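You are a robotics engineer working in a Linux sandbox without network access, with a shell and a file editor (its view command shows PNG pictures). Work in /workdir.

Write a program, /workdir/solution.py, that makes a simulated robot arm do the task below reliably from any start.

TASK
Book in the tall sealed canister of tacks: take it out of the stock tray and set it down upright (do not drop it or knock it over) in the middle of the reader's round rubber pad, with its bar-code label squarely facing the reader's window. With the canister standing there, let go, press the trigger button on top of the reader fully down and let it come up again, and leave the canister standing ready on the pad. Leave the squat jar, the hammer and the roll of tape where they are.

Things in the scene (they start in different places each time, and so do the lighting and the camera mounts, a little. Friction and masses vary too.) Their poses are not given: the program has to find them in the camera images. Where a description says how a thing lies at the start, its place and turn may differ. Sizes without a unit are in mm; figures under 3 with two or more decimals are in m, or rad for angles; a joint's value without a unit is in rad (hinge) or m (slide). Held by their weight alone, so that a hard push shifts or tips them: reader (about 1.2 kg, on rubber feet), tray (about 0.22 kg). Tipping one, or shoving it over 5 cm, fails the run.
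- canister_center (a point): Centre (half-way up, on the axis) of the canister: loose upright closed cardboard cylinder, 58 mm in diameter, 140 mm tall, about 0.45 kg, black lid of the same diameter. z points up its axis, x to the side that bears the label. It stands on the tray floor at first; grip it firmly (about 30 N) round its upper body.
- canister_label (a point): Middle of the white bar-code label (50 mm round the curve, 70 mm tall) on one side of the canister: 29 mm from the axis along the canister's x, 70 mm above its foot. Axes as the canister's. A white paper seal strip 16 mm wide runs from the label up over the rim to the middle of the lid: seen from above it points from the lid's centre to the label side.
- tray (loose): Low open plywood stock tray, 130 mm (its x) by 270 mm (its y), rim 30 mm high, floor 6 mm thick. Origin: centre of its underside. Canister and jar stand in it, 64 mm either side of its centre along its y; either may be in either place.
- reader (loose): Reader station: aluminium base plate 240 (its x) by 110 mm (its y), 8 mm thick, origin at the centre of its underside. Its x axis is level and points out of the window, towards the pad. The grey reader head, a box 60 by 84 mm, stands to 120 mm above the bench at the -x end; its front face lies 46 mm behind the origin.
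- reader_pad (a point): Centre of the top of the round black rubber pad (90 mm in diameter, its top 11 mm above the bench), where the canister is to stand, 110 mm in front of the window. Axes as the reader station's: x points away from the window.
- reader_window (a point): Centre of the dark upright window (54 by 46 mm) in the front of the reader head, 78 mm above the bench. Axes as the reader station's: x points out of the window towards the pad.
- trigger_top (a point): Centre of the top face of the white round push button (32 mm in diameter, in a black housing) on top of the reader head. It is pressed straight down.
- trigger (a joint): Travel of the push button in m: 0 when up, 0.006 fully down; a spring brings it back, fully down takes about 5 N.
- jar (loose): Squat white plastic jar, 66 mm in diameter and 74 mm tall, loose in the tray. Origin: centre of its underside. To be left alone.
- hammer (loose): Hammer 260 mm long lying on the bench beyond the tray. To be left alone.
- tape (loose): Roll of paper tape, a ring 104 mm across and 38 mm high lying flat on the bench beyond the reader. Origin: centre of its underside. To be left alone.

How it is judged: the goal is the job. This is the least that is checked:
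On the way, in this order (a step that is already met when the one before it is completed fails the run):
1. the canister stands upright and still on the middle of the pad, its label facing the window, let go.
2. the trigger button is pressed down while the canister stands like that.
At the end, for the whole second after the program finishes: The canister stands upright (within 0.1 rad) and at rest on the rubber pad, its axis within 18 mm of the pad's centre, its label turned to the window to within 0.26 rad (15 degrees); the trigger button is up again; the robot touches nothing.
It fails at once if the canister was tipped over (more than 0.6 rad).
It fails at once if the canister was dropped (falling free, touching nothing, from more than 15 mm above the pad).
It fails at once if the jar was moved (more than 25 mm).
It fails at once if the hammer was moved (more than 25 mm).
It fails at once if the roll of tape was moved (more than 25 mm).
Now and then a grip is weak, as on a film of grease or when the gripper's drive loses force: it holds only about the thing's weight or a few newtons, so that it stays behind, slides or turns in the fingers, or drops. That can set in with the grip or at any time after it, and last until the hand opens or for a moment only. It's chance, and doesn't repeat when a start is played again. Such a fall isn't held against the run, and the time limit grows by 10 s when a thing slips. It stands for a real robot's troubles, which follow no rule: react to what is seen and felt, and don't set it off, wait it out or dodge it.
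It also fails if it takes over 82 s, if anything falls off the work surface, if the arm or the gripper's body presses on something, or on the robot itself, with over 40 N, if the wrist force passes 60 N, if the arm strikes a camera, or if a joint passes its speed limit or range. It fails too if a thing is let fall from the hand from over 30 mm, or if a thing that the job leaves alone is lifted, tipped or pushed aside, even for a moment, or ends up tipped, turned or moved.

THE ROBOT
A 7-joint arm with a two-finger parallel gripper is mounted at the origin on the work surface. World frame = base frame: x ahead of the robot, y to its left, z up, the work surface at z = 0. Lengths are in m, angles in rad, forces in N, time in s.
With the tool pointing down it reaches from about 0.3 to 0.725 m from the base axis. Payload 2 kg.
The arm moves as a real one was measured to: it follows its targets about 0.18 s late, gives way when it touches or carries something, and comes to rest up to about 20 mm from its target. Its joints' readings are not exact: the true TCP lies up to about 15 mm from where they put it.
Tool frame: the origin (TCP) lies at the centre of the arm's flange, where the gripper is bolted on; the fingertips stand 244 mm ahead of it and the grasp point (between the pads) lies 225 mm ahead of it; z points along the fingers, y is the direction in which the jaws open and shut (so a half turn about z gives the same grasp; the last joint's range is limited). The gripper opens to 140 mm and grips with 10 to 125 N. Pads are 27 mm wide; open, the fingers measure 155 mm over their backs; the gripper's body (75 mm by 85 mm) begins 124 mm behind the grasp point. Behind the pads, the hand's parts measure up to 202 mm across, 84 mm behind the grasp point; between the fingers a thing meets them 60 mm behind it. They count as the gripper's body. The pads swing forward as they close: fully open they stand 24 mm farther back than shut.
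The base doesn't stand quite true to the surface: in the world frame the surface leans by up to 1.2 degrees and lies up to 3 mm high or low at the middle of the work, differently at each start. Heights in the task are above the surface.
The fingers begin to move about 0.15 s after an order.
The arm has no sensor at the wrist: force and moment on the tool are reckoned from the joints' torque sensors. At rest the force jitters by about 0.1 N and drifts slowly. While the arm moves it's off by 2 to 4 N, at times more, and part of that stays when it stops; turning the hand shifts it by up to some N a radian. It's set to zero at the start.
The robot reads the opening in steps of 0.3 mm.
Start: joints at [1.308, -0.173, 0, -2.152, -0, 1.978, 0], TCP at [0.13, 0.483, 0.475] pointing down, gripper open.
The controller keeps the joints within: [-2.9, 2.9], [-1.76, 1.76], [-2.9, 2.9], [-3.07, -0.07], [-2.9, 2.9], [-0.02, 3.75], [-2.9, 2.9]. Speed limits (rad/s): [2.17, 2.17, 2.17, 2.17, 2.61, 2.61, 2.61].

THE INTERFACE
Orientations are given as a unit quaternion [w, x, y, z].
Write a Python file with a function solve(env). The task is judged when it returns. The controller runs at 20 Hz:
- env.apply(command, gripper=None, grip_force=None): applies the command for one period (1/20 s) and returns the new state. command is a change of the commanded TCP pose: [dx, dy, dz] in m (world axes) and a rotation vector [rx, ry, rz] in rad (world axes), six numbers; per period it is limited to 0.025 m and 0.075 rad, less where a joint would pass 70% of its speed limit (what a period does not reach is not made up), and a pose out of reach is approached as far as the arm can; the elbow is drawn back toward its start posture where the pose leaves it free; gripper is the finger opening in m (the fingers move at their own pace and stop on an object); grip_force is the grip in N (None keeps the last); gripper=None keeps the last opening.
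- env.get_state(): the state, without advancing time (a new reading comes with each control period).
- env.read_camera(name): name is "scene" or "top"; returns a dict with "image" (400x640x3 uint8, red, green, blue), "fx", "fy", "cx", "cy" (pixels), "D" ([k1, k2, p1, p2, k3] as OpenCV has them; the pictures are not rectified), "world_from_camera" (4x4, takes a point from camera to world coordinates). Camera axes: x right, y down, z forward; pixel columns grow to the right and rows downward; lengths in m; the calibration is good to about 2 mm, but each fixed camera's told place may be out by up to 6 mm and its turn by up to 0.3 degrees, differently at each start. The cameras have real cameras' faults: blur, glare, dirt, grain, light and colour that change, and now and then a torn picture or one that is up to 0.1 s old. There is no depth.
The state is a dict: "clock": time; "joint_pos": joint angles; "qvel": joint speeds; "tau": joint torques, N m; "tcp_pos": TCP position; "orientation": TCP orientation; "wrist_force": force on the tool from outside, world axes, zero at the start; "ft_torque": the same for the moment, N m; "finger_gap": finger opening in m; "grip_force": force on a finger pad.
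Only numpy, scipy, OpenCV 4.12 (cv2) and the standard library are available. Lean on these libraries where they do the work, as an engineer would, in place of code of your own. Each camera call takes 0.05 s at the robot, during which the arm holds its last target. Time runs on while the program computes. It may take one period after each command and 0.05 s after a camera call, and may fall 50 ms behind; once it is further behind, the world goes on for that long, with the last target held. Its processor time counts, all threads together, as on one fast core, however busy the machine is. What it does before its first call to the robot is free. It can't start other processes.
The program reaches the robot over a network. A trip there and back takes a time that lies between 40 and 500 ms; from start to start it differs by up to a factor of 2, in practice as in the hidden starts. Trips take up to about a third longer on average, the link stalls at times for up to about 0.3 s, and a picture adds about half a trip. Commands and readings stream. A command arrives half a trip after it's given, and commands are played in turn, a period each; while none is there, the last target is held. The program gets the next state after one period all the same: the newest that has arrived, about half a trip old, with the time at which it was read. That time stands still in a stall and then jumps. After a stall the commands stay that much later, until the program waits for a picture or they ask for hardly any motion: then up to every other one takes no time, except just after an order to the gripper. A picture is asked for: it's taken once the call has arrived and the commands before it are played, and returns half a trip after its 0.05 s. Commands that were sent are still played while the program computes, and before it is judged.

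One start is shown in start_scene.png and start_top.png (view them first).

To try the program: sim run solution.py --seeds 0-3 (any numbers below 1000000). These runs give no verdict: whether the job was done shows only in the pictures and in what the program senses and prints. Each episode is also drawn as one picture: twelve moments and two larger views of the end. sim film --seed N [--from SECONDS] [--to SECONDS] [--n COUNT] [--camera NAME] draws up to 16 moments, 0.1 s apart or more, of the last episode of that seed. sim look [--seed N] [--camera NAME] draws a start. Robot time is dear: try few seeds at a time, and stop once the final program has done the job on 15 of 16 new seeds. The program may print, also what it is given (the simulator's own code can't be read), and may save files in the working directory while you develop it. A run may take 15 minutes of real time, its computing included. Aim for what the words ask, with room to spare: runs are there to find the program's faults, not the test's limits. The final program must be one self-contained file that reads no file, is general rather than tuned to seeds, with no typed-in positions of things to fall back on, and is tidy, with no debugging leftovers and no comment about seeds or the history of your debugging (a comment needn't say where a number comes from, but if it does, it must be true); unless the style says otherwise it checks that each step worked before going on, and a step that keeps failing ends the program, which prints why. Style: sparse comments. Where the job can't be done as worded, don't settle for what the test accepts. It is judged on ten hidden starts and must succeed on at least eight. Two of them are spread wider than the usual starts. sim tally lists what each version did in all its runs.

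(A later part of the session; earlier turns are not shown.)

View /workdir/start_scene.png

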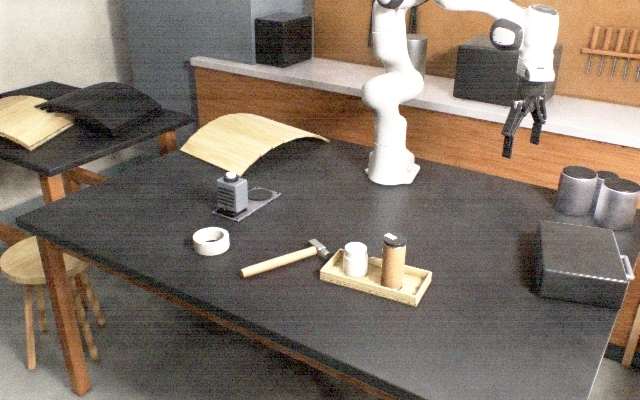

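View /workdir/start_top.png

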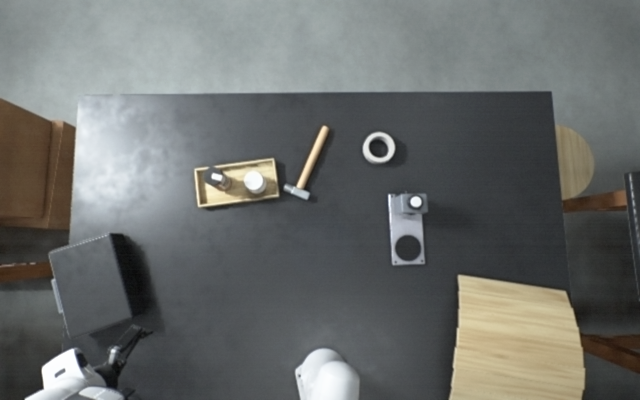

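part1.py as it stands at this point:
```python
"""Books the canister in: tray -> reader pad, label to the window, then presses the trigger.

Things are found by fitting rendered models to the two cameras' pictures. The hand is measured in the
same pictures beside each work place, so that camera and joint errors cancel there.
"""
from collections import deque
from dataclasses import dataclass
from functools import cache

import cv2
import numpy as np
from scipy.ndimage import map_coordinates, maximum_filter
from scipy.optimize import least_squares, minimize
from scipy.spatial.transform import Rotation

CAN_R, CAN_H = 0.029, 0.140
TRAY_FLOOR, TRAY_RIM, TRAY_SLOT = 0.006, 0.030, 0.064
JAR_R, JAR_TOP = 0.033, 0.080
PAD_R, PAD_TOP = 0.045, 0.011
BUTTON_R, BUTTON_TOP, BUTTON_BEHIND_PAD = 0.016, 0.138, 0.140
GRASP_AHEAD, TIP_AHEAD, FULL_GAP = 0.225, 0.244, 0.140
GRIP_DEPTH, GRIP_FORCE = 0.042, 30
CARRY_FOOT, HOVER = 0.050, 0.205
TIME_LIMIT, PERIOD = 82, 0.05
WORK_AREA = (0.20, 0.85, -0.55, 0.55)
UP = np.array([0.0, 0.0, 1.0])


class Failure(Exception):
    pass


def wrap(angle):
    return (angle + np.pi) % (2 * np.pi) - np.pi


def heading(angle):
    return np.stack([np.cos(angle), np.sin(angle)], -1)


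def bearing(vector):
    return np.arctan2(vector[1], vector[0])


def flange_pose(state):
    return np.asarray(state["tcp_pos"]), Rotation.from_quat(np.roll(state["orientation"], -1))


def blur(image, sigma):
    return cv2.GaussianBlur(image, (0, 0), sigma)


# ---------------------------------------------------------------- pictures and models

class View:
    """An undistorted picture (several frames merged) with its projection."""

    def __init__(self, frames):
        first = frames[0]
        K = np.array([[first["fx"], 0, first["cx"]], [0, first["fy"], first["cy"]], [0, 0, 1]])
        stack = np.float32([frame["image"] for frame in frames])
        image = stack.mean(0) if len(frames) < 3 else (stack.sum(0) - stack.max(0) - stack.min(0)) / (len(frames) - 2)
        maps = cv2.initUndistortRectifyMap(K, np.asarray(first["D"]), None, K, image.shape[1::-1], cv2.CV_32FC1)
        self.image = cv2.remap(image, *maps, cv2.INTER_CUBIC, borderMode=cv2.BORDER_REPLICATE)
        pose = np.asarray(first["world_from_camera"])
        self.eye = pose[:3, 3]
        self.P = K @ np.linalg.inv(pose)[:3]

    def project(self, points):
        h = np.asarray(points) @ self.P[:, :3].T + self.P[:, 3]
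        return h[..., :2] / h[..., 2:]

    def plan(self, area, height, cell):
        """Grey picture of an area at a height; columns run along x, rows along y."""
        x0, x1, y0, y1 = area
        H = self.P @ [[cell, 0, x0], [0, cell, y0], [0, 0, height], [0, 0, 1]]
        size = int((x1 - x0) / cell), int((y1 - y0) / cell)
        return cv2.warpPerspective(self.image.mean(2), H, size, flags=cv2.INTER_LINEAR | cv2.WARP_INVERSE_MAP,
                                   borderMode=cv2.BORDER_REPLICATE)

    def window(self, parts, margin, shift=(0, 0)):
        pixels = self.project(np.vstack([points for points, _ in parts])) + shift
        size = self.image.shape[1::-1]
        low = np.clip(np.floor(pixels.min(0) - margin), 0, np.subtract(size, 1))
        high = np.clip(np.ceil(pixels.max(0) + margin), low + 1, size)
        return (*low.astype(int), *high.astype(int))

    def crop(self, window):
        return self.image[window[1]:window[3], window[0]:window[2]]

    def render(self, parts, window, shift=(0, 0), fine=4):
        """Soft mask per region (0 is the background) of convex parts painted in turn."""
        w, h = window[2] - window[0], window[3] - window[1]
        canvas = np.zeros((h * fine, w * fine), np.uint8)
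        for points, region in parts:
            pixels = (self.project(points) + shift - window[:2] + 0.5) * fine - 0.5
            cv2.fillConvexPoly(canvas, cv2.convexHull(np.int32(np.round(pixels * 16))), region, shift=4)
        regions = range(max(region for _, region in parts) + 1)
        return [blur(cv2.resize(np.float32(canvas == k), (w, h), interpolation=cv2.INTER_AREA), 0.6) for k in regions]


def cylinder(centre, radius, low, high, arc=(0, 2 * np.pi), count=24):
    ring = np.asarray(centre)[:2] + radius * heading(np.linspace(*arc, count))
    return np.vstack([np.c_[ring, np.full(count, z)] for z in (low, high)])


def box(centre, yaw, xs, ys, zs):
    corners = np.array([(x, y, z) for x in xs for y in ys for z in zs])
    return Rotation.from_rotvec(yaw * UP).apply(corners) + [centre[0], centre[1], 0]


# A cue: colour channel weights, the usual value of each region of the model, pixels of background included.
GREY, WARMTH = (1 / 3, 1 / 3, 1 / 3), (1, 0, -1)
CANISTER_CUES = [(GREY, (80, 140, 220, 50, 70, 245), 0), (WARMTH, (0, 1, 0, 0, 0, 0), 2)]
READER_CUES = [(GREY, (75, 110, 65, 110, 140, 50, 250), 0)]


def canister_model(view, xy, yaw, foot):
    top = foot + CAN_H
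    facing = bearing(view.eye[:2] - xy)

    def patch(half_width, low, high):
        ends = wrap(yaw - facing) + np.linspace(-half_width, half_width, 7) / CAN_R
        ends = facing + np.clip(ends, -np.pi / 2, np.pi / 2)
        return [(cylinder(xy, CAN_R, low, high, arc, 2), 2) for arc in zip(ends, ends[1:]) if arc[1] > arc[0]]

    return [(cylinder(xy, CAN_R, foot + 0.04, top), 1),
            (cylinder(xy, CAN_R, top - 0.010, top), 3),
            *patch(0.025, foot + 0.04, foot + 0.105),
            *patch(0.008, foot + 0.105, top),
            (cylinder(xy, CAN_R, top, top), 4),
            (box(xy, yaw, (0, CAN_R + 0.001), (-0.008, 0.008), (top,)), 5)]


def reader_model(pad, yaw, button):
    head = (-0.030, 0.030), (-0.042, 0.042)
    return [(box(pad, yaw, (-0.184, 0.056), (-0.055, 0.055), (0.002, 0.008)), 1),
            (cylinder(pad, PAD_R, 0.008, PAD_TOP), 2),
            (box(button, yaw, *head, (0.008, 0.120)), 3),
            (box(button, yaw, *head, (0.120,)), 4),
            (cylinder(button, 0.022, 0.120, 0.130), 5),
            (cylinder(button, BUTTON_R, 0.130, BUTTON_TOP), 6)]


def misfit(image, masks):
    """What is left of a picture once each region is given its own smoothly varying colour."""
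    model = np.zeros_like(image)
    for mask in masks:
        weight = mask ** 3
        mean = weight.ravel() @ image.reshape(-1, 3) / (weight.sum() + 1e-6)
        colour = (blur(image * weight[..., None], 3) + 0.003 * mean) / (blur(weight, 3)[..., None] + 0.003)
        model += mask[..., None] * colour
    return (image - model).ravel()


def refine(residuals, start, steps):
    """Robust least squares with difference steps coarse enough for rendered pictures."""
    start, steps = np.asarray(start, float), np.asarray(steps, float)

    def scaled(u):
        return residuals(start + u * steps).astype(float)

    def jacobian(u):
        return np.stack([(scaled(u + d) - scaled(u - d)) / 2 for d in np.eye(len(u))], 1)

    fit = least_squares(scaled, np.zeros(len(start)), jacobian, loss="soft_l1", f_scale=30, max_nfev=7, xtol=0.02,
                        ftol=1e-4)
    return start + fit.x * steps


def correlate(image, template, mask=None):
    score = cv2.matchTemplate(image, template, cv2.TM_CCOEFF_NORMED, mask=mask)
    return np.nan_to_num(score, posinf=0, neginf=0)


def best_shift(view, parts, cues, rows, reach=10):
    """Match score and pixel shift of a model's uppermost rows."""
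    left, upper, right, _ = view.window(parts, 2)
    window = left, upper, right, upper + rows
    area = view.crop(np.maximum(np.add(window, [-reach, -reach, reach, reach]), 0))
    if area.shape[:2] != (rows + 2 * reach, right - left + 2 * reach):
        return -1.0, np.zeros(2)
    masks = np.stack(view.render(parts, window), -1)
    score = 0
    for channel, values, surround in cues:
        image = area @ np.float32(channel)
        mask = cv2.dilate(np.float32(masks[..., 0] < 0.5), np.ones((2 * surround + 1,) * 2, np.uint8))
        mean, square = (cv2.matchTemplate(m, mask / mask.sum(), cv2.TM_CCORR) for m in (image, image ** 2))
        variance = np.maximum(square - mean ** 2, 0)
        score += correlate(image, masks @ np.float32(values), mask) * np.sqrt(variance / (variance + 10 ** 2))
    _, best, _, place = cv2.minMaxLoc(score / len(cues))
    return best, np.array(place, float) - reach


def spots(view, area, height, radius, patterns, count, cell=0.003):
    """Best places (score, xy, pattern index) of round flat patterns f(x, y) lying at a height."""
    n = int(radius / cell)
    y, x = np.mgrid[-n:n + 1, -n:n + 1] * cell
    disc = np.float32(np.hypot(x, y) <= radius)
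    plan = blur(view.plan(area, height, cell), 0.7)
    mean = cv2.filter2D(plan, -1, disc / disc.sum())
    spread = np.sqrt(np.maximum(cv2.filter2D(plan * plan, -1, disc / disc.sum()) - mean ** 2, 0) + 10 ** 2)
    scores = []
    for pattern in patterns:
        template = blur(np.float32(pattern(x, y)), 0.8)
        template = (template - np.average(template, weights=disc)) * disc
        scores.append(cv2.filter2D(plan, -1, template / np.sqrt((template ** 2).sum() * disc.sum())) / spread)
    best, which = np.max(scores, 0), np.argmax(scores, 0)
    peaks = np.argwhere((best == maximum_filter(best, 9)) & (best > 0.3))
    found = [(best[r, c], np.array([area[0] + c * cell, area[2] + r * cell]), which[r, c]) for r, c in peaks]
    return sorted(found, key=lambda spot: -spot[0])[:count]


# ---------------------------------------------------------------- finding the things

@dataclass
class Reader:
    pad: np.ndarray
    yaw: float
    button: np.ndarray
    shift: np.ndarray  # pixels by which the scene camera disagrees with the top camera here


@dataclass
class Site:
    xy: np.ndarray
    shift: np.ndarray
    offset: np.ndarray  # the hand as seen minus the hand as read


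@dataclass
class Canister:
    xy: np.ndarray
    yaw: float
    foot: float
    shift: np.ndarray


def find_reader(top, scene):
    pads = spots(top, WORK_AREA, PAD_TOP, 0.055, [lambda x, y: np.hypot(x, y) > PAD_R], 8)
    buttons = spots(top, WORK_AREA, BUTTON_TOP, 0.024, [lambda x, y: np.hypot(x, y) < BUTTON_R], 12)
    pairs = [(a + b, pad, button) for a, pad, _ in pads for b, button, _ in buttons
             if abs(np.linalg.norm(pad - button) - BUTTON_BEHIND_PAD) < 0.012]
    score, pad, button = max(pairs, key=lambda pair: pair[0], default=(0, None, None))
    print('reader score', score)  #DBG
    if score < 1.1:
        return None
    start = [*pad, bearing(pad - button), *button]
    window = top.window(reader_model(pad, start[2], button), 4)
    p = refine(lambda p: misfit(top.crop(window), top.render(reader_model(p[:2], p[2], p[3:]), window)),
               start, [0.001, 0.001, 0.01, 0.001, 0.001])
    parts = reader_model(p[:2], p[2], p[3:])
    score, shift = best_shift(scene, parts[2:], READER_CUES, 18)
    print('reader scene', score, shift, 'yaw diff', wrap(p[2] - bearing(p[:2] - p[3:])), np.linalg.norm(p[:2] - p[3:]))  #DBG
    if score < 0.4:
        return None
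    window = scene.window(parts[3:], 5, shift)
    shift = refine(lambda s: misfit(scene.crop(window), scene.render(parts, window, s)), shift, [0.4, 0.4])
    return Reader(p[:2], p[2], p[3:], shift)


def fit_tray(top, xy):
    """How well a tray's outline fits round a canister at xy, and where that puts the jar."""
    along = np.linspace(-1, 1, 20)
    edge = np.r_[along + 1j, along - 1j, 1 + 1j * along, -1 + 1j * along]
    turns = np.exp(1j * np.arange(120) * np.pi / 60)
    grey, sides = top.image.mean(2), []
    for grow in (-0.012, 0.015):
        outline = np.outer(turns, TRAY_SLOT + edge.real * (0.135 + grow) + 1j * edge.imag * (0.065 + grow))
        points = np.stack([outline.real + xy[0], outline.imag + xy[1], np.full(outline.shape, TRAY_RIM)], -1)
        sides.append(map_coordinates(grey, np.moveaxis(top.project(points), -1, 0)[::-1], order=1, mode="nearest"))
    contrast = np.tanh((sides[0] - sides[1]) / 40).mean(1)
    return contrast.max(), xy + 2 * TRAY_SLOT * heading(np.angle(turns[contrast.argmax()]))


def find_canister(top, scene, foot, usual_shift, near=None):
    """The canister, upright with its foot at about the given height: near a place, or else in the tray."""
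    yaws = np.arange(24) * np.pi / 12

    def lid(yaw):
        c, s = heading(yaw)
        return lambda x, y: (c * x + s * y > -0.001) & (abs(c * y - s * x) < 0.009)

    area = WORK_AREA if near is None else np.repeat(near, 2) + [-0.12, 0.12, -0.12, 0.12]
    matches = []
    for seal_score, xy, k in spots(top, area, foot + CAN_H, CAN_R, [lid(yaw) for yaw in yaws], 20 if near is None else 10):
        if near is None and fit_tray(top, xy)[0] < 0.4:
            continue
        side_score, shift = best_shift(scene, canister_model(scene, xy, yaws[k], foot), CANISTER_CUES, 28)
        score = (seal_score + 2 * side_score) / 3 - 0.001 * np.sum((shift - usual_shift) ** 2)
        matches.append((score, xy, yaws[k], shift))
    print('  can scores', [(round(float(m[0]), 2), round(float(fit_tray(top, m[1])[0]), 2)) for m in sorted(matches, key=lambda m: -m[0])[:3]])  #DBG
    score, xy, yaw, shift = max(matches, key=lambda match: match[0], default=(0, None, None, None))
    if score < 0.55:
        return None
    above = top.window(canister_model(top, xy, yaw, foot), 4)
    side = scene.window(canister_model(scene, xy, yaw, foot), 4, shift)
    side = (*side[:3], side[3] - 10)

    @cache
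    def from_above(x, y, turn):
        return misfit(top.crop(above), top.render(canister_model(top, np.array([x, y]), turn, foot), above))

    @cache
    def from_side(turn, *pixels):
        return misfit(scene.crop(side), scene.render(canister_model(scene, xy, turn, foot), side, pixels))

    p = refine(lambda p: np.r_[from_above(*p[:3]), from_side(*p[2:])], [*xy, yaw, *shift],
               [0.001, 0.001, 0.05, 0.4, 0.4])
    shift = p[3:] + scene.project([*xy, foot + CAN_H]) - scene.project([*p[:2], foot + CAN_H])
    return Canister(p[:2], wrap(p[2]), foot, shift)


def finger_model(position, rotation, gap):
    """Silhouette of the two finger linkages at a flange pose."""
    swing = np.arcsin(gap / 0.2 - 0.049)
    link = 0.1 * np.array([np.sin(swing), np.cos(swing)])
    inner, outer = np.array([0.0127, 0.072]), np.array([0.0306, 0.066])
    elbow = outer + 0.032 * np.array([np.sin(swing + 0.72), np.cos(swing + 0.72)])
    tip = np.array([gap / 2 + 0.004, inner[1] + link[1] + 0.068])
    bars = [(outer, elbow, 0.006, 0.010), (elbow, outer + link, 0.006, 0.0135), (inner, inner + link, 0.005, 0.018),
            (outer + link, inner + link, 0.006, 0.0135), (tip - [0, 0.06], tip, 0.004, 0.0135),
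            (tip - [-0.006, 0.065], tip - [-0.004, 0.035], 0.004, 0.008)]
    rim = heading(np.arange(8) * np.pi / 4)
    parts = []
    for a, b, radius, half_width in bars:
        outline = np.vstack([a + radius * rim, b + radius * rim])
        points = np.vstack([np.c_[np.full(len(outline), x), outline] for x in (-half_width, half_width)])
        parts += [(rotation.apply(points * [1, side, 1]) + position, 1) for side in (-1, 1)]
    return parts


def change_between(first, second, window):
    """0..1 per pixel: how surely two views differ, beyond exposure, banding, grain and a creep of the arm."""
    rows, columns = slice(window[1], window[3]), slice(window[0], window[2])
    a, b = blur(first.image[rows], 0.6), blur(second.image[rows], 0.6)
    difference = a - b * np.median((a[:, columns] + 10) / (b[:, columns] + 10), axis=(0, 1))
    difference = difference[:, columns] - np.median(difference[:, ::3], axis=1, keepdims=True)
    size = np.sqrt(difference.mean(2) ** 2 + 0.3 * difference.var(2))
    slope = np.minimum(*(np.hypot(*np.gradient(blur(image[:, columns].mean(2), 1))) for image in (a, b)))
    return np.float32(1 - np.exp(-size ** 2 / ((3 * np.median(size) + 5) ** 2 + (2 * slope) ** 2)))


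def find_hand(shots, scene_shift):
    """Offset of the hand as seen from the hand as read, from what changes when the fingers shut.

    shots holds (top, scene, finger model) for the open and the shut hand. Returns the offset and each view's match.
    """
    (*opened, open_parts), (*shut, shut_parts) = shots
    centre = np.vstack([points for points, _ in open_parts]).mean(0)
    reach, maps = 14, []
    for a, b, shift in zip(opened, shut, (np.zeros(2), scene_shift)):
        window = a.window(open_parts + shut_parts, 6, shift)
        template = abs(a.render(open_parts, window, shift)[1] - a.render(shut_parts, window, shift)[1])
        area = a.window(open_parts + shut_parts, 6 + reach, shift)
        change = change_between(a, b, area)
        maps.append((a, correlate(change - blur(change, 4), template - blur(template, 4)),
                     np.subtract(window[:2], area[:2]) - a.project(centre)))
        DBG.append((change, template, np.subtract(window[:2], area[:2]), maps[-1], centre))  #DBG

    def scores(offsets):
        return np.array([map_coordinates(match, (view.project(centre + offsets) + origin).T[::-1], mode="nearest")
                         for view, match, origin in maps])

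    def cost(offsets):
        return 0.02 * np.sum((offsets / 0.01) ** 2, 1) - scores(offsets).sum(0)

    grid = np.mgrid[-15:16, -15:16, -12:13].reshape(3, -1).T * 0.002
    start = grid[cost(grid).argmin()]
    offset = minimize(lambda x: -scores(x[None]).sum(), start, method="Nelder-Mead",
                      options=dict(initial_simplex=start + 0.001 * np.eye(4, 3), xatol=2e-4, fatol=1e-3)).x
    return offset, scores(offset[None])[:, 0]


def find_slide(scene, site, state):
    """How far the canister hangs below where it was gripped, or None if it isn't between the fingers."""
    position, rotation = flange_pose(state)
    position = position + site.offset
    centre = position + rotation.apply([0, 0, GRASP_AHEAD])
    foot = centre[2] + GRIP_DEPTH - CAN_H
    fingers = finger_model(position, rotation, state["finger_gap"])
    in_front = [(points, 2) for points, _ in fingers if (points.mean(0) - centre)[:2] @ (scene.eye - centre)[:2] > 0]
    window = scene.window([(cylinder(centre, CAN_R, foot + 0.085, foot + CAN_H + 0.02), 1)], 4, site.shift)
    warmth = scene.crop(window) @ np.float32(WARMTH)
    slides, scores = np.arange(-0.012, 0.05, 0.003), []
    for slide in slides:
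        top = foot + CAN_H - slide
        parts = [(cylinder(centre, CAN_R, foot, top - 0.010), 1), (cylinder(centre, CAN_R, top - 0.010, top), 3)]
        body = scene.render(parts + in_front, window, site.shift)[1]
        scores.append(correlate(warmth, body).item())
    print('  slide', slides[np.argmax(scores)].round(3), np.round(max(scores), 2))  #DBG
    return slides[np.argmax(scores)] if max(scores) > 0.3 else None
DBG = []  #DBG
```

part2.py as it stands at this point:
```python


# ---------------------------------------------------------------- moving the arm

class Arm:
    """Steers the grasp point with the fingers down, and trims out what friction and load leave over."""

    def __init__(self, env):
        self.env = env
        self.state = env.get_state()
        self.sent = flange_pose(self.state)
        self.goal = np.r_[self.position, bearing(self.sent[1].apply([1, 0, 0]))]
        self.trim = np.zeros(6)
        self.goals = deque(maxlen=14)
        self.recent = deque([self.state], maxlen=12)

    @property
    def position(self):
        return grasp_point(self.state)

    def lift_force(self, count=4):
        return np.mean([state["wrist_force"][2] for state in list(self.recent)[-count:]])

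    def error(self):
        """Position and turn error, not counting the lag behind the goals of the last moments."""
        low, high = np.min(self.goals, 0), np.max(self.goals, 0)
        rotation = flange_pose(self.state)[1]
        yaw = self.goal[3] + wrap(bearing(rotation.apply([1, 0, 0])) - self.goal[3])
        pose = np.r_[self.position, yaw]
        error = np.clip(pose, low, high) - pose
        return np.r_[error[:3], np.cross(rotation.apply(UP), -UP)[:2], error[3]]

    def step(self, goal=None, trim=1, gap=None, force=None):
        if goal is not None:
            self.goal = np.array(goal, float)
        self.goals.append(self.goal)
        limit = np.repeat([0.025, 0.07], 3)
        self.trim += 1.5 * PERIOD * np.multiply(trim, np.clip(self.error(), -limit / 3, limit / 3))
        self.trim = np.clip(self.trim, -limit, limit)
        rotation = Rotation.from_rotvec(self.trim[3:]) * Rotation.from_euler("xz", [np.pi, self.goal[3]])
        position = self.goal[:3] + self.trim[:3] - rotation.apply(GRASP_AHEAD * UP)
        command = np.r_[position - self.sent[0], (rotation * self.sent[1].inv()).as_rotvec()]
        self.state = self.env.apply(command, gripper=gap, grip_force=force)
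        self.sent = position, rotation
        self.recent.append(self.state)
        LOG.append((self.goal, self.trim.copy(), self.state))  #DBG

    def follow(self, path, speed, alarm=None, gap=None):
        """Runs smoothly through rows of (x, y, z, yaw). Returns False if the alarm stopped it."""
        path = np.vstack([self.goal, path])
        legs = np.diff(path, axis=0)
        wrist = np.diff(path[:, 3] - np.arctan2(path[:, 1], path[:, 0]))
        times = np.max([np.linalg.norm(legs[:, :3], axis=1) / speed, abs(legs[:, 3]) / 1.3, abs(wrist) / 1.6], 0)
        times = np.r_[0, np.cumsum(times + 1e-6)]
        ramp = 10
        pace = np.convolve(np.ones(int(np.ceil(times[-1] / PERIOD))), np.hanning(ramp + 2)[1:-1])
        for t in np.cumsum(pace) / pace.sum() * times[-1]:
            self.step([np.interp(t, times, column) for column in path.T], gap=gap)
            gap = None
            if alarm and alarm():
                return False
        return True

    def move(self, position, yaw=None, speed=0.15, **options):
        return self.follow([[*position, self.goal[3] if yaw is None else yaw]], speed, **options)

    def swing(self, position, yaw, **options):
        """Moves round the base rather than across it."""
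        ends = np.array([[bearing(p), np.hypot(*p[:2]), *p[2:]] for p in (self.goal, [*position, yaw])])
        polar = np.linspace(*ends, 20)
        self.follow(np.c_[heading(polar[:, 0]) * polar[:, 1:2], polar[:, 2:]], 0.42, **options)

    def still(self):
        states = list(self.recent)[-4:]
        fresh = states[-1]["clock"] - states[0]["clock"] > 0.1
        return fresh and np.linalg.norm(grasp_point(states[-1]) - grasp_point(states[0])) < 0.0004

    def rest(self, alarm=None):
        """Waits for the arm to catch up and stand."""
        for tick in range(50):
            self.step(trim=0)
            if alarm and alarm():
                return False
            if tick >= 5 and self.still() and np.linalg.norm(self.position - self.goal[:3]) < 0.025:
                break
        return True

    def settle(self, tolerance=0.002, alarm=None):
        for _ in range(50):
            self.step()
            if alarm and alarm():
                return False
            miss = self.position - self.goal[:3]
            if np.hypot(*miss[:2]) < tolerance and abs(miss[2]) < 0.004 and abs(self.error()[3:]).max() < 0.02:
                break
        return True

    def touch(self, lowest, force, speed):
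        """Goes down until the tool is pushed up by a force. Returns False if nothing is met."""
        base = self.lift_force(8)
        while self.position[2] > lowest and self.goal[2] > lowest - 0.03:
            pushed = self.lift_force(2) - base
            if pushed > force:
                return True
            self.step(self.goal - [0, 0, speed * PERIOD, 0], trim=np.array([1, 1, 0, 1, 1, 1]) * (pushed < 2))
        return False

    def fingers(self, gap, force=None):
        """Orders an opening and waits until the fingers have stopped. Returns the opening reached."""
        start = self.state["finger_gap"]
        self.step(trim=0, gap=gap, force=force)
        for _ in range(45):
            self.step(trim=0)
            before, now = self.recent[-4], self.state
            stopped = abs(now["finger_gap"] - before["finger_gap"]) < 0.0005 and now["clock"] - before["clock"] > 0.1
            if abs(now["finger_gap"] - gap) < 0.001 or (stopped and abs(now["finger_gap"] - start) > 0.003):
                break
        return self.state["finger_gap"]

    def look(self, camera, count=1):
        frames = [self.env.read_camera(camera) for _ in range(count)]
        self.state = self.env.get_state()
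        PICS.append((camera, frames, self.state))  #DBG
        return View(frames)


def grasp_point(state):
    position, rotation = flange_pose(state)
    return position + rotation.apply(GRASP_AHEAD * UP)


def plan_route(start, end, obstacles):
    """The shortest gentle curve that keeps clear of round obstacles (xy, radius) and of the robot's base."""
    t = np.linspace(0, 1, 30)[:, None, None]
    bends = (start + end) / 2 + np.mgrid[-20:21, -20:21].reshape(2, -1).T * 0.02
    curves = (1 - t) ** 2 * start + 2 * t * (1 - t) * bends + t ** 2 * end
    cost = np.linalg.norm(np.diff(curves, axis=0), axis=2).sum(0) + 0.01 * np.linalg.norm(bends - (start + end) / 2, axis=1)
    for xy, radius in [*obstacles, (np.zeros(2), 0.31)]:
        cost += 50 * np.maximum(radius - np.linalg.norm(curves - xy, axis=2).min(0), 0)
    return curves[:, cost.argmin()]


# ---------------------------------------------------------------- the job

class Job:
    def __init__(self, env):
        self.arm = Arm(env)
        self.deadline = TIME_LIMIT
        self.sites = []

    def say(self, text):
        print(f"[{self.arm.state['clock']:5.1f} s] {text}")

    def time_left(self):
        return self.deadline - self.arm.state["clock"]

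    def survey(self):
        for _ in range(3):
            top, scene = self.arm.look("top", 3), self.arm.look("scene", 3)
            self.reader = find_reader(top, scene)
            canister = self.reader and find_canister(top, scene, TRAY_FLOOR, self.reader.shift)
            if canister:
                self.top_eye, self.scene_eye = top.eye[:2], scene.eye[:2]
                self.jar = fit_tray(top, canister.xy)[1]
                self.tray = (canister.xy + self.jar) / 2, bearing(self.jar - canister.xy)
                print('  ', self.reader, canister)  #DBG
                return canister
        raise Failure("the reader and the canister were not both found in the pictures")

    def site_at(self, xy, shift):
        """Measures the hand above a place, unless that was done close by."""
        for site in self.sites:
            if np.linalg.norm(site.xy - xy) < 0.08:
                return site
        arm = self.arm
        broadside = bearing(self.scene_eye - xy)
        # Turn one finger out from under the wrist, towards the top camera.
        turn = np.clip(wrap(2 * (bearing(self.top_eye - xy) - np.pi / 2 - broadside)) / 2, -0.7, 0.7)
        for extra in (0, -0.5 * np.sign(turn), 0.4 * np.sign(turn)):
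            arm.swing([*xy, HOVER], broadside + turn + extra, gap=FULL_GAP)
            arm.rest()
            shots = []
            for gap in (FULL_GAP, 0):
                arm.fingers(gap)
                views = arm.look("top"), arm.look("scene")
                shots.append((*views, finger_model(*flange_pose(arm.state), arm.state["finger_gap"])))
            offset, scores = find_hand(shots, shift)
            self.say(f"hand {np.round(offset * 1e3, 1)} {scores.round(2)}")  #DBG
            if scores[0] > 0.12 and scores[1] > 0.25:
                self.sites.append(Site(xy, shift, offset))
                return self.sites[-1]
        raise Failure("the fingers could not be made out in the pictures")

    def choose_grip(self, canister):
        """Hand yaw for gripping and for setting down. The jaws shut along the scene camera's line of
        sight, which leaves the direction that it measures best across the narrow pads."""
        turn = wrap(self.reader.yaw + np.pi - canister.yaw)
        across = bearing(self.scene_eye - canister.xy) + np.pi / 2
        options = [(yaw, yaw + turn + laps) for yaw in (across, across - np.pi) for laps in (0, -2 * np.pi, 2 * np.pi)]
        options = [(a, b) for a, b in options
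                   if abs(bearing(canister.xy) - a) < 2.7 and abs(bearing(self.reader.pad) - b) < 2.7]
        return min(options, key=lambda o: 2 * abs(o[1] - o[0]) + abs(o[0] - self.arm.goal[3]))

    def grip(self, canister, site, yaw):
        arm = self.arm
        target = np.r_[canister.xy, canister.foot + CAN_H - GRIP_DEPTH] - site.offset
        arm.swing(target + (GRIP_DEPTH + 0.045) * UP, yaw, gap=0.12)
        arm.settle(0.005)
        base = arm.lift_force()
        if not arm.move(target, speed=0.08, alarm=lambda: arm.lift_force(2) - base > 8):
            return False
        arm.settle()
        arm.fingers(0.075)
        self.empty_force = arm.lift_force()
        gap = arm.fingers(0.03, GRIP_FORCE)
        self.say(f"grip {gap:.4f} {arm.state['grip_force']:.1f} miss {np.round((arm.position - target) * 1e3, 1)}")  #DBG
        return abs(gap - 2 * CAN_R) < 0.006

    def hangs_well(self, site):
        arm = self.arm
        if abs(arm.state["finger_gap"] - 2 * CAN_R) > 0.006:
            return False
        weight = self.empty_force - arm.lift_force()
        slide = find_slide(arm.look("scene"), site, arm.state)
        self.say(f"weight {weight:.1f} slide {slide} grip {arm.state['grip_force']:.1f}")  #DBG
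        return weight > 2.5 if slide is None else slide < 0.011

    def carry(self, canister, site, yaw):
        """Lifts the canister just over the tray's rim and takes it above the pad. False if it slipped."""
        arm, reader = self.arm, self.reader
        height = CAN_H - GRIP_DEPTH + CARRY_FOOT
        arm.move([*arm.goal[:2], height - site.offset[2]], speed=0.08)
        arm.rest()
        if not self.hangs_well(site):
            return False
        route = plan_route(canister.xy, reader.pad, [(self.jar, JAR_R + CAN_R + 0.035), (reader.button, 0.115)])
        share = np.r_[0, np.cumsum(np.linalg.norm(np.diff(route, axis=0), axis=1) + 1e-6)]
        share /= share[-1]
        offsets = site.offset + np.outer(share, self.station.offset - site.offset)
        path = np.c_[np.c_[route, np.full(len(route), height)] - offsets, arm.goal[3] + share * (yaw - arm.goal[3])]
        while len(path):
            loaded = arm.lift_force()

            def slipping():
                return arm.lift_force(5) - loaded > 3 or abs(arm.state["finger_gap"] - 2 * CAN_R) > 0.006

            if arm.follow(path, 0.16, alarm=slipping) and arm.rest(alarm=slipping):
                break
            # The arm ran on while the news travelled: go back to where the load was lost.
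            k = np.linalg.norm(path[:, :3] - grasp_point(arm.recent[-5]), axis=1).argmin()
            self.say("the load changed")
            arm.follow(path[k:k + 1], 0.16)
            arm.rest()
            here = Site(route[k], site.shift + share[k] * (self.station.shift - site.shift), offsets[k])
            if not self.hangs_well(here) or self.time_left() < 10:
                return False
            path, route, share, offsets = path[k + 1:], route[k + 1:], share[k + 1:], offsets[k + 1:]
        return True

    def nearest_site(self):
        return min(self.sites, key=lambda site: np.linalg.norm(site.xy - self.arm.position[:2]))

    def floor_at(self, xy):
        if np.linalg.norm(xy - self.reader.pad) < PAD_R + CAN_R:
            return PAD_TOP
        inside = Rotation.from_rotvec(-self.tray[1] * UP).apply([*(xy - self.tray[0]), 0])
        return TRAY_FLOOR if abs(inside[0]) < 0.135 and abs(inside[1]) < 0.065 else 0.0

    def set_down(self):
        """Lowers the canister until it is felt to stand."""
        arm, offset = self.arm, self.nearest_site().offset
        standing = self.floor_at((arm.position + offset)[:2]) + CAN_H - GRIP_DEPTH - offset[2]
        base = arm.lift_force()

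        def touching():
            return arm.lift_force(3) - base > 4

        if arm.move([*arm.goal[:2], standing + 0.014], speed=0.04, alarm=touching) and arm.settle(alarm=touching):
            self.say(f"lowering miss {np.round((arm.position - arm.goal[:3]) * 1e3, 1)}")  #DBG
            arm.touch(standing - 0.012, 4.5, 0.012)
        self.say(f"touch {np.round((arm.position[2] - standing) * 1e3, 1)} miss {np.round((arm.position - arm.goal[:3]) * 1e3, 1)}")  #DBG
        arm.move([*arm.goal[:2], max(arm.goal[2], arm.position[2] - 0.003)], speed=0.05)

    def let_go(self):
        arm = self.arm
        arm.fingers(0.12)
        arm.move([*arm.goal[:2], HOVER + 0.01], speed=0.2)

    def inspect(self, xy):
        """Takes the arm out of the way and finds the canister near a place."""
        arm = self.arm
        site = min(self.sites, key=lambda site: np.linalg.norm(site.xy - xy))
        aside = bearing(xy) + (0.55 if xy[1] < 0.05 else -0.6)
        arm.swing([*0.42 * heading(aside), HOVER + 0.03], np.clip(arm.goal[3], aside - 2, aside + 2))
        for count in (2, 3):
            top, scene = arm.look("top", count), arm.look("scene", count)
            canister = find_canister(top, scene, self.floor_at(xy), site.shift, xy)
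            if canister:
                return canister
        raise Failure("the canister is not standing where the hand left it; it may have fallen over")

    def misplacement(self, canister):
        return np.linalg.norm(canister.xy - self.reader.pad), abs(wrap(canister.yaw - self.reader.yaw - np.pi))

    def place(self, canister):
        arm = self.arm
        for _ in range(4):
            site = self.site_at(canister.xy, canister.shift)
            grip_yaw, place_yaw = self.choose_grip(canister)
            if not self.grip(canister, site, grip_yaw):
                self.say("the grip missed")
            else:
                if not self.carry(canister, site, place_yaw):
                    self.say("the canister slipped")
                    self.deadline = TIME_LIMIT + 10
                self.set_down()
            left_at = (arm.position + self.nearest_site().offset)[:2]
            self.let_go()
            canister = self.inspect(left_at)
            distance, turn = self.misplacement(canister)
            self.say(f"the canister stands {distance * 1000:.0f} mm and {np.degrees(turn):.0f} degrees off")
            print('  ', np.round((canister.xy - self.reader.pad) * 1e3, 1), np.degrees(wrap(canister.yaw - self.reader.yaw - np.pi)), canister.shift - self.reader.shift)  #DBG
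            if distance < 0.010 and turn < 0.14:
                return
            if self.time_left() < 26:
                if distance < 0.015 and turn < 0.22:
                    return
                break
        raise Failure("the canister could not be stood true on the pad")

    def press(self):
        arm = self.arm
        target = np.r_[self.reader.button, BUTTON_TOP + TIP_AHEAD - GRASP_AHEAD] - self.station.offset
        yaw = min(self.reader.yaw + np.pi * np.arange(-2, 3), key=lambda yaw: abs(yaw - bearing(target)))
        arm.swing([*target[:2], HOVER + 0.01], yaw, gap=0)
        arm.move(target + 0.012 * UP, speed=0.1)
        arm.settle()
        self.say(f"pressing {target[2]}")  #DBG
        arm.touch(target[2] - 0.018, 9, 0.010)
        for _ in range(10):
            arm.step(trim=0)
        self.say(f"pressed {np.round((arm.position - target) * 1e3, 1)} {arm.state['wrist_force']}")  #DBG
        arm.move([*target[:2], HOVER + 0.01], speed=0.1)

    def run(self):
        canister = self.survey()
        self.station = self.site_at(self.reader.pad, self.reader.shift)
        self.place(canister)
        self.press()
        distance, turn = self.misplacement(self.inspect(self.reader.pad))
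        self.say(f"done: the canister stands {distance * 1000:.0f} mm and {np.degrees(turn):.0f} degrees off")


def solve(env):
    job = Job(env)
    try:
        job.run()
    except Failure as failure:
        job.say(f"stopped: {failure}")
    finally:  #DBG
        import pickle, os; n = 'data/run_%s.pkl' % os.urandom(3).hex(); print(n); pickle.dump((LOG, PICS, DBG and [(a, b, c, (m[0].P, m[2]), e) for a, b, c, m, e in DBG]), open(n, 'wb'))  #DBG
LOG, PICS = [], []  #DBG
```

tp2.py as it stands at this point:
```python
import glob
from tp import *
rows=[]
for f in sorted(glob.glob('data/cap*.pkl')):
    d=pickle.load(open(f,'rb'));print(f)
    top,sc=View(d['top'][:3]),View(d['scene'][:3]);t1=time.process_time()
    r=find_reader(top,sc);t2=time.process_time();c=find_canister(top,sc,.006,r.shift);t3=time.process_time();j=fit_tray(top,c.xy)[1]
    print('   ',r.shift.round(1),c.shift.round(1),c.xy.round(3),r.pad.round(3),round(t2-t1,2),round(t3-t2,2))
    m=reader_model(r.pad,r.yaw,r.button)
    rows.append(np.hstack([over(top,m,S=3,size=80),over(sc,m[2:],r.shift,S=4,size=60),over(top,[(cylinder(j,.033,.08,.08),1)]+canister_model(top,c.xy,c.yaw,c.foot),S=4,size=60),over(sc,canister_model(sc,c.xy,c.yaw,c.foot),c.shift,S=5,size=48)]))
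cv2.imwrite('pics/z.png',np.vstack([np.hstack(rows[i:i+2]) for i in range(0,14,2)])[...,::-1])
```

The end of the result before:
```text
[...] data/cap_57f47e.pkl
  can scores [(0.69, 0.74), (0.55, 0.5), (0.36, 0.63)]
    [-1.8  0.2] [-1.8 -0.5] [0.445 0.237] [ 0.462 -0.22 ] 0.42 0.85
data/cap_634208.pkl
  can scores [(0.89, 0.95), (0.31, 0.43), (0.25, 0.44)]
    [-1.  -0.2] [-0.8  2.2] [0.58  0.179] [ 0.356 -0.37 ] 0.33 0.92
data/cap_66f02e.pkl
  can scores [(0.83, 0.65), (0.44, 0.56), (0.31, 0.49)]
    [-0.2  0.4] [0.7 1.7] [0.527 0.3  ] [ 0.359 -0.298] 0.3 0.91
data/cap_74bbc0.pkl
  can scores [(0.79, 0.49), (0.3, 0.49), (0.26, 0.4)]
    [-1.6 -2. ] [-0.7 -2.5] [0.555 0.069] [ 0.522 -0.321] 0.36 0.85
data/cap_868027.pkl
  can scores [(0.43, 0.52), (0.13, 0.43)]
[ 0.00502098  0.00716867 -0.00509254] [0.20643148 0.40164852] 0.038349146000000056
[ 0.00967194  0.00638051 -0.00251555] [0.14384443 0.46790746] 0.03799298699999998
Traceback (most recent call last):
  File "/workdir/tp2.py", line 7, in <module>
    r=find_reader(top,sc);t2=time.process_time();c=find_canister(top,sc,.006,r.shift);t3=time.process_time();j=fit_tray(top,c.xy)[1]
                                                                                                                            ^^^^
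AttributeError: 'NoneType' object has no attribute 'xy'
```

```bash
cd /workdir; python3 - <<'E'
s=open('part1.py').read()
a=s.index('def fit_tray');b=s.index('def find_canister')
s=s[:a]+'''def find_tray(top, reader):
    """The tray's centre and the bearing of its long side, or None."""
    yaws = np.arange(36) * np.pi / 36

    def outline(yaw):
        c, s = heading(yaw)
        return lambda x, y: (abs(c * x + s * y) < 0.135) & (abs(c * y - s * x) < 0.065)

    for score, xy, k in spots(top, WORK_AREA, TRAY_RIM, 0.16, [outline(yaw) for yaw in yaws], 5, cell=0.006):
        if np.linalg.norm(xy - (reader.pad + reader.button) / 2) > 0.12:
            print('  tray', score)  #DBG
            return xy, yaws[k]
    return None


'''+s[b:]
s=s.replace('usual_shift, near=None):','usual_shift, near, reach):').replace("height: near a place, or else in the tray.","height and within reach of a place, or None.")
a=s.index("    area = WORK_AREA if near");b=s.index("        side_score, shift")
s=s[:a]+'''    area = np.repeat(near, 2) + np.tile([-1, 1], 2) * (reach + CAN_R)
    matches = []
    for seal_score, xy, k in spots(top, area, foot + CAN_H, CAN_R, [lid(yaw) for yaw in yaws], 12):
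'''+s[b:]
s=s.replace("(round(float(m[0]), 2), round(float(fit_tray(top, m[1])[0]), 2))","round(float(m[0]), 2)")
s=s.replace("usual_shift, near, reach):","usual_shift, near):").replace("(reach + CAN_R)","0.12").replace(" and within reach of a place"," near a place")
open('part1.py','w').write(s)
s=open('part2.py').read()
s=s.replace('''            canister = self.reader and find_canister(top, scene, TRAY_FLOOR, self.reader.shift)
''','''            self.tray = self.reader and find_tray(top, self.reader)
            canister = self.tray and find_canister(top, scene, TRAY_FLOOR, self.reader.shift, self.tray[0])
''').replace('''                self.jar = fit_tray(top, canister.xy)[1]
                self.tray = (canister.xy + self.jar) / 2, bearing(self.jar - canister.xy)
''','''                slots = self.tray[0] + np.outer([-1, 1], TRAY_SLOT * heading(self.tray[1]))
                self.jar = max(slots, key=lambda slot: np.linalg.norm(slot - canister.xy))
''')
open('part2.py','w').write(s)
s=open('tp2.py').read()
s=s.replace("c=find_canister(top,sc,.006,r.shift)","T=find_tray(top,r);c=find_canister(top,sc,.006,r.shift,T[0])").replace("j=fit_tray(top,c.xy)[1]","sl=T[0]+np.outer([-1,1],.064*heading(T[1]));j=max(sl,key=lambda s:np.linalg.norm(s-c.xy));print('slot',np.linalg.norm(sl-c.xy,axis=1).min())")
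open('tp2.py','w').write(s)
E
OMP_NUM_THREADS=1 python3 tp2.py | grep -v "reader sc" | paste - - - - -;  cat part1.py part2.py > dev.py
```

View /workdir/pics/z.png

```text
data/cap0.pkl	  tray 0.82850486	  can scores [0.88, 0.46, 0.44]	slot 0.00920192988380265	    [-3.6  2. ] [-3.4  2.1] [0.492 0.093] [ 0.372 -0.237] 0.44 0.84
data/cap1.pkl	  tray 0.75547814	  can scores [0.82, 0.58, 0.52]	slot 0.018363482579560584	    [ 1.8 -2.9] [ 3.3 -5.3] [0.56  0.185] [ 0.369 -0.244] 0.35 0.87
data/cap_3466ce.pkl	  tray 0.75319934	  can scores [0.79, 0.64, 0.6]	slot 0.02070206457913821	    [2.  0.1] [ 3.2 -2.4] [0.557 0.204] [ 0.394 -0.388] 0.44 0.86
data/cap_3b6613.pkl	  tray 0.61017853	  can scores [0.77, 0.54, 0.45]	slot 0.0026690158697691506	    [-2.6 -0.9] [-2.3  0.6] [0.486 0.264] [ 0.427 -0.294] 0.32 0.92
data/cap_57f47e.pkl	  tray 0.78254235	  can scores [0.69, 0.59, 0.56]	slot 0.011077886746046591	    [-1.8  0.2] [-1.8 -0.5] [0.445 0.237] [ 0.462 -0.22 ] 0.41 0.81
data/cap_634208.pkl	  tray 0.7648614	  can scores [0.89, 0.45, 0.41]	slot 0.007830690067771278	    [-1.  -0.2] [-0.8  2.2] [0.58  0.179] [ 0.356 -0.37 ] 0.33 0.85
data/cap_66f02e.pkl	  tray 0.69135535	  can scores [0.83, 0.5, 0.44]	slot 0.013647998462663843	    [-0.2  0.4] [0.7 1.7] [0.527 0.3  ] [ 0.359 -0.298] 0.31 0.88
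data/cap_74bbc0.pkl	  tray 0.7962646	  can scores [0.79, 0.47, 0.47]	slot 0.03611150240226504	    [-1.6 -2. ] [-0.7 -2.5] [0.555 0.069] [ 0.522 -0.321] 0.31 0.79
data/cap_868027.pkl	  tray 0.69407105	  can scores [0.88, 0.7, 0.53]	slot 0.02813024170833592	    [-3.4  0. ] [-0.5 -3.5] [0.493 0.368] [ 0.491 -0.256] 0.37 0.84
data/cap_96c354.pkl	  tray 0.78707784	  can scores [0.78, 0.63, 0.5]	slot 0.0055423562628059125	    [0.7 1.2] [2.6 0.7] [0.502 0.152] [ 0.422 -0.111] 0.41 0.84
data/cap_a4a6df.pkl	  tray 0.7552588	  can scores [0.18, 0.15, 0.15]		
Traceback (most recent call last):
  File "/workdir/tp2.py", line 7, in <module>
    r=find_reader(top,sc);t2=time.process_time();T=find_tray(top,r);c=find_canister(top,sc,.006,r.shift,T[0]);t3=time.process_time();sl=T[0]+np.outer([-1,1],.064*heading(T[1]));j=max(sl,key=lambda s:np.linalg.norm(s-c.xy));print('slot',np.linalg.norm(sl-c.xy,axis=1).min())
                                                                                                                                                                                   ~~~^^^^^^^^^^^^^^^^^^^^^^^^^^^^^^^^^^^^^^^^
  File "/workdir/tp2.py", line 7, in <lambda>
    r=find_reader(top,sc);t2=time.process_time();T=find_tray(top,r);c=find_canister(top,sc,.006,r.shift,T[0]);t3=time.process_time();sl=T[0]+np.outer([-1,1],.064*heading(T[1]));j=max(sl,key=lambda s:np.linalg.norm(s-c.xy));print('slot',np.linalg.norm(sl-c.xy,axis=1).min())
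                                                                                                                                                                                                                        ^^^^
AttributeError: 'NoneType' object has no attribute 'xy'
```

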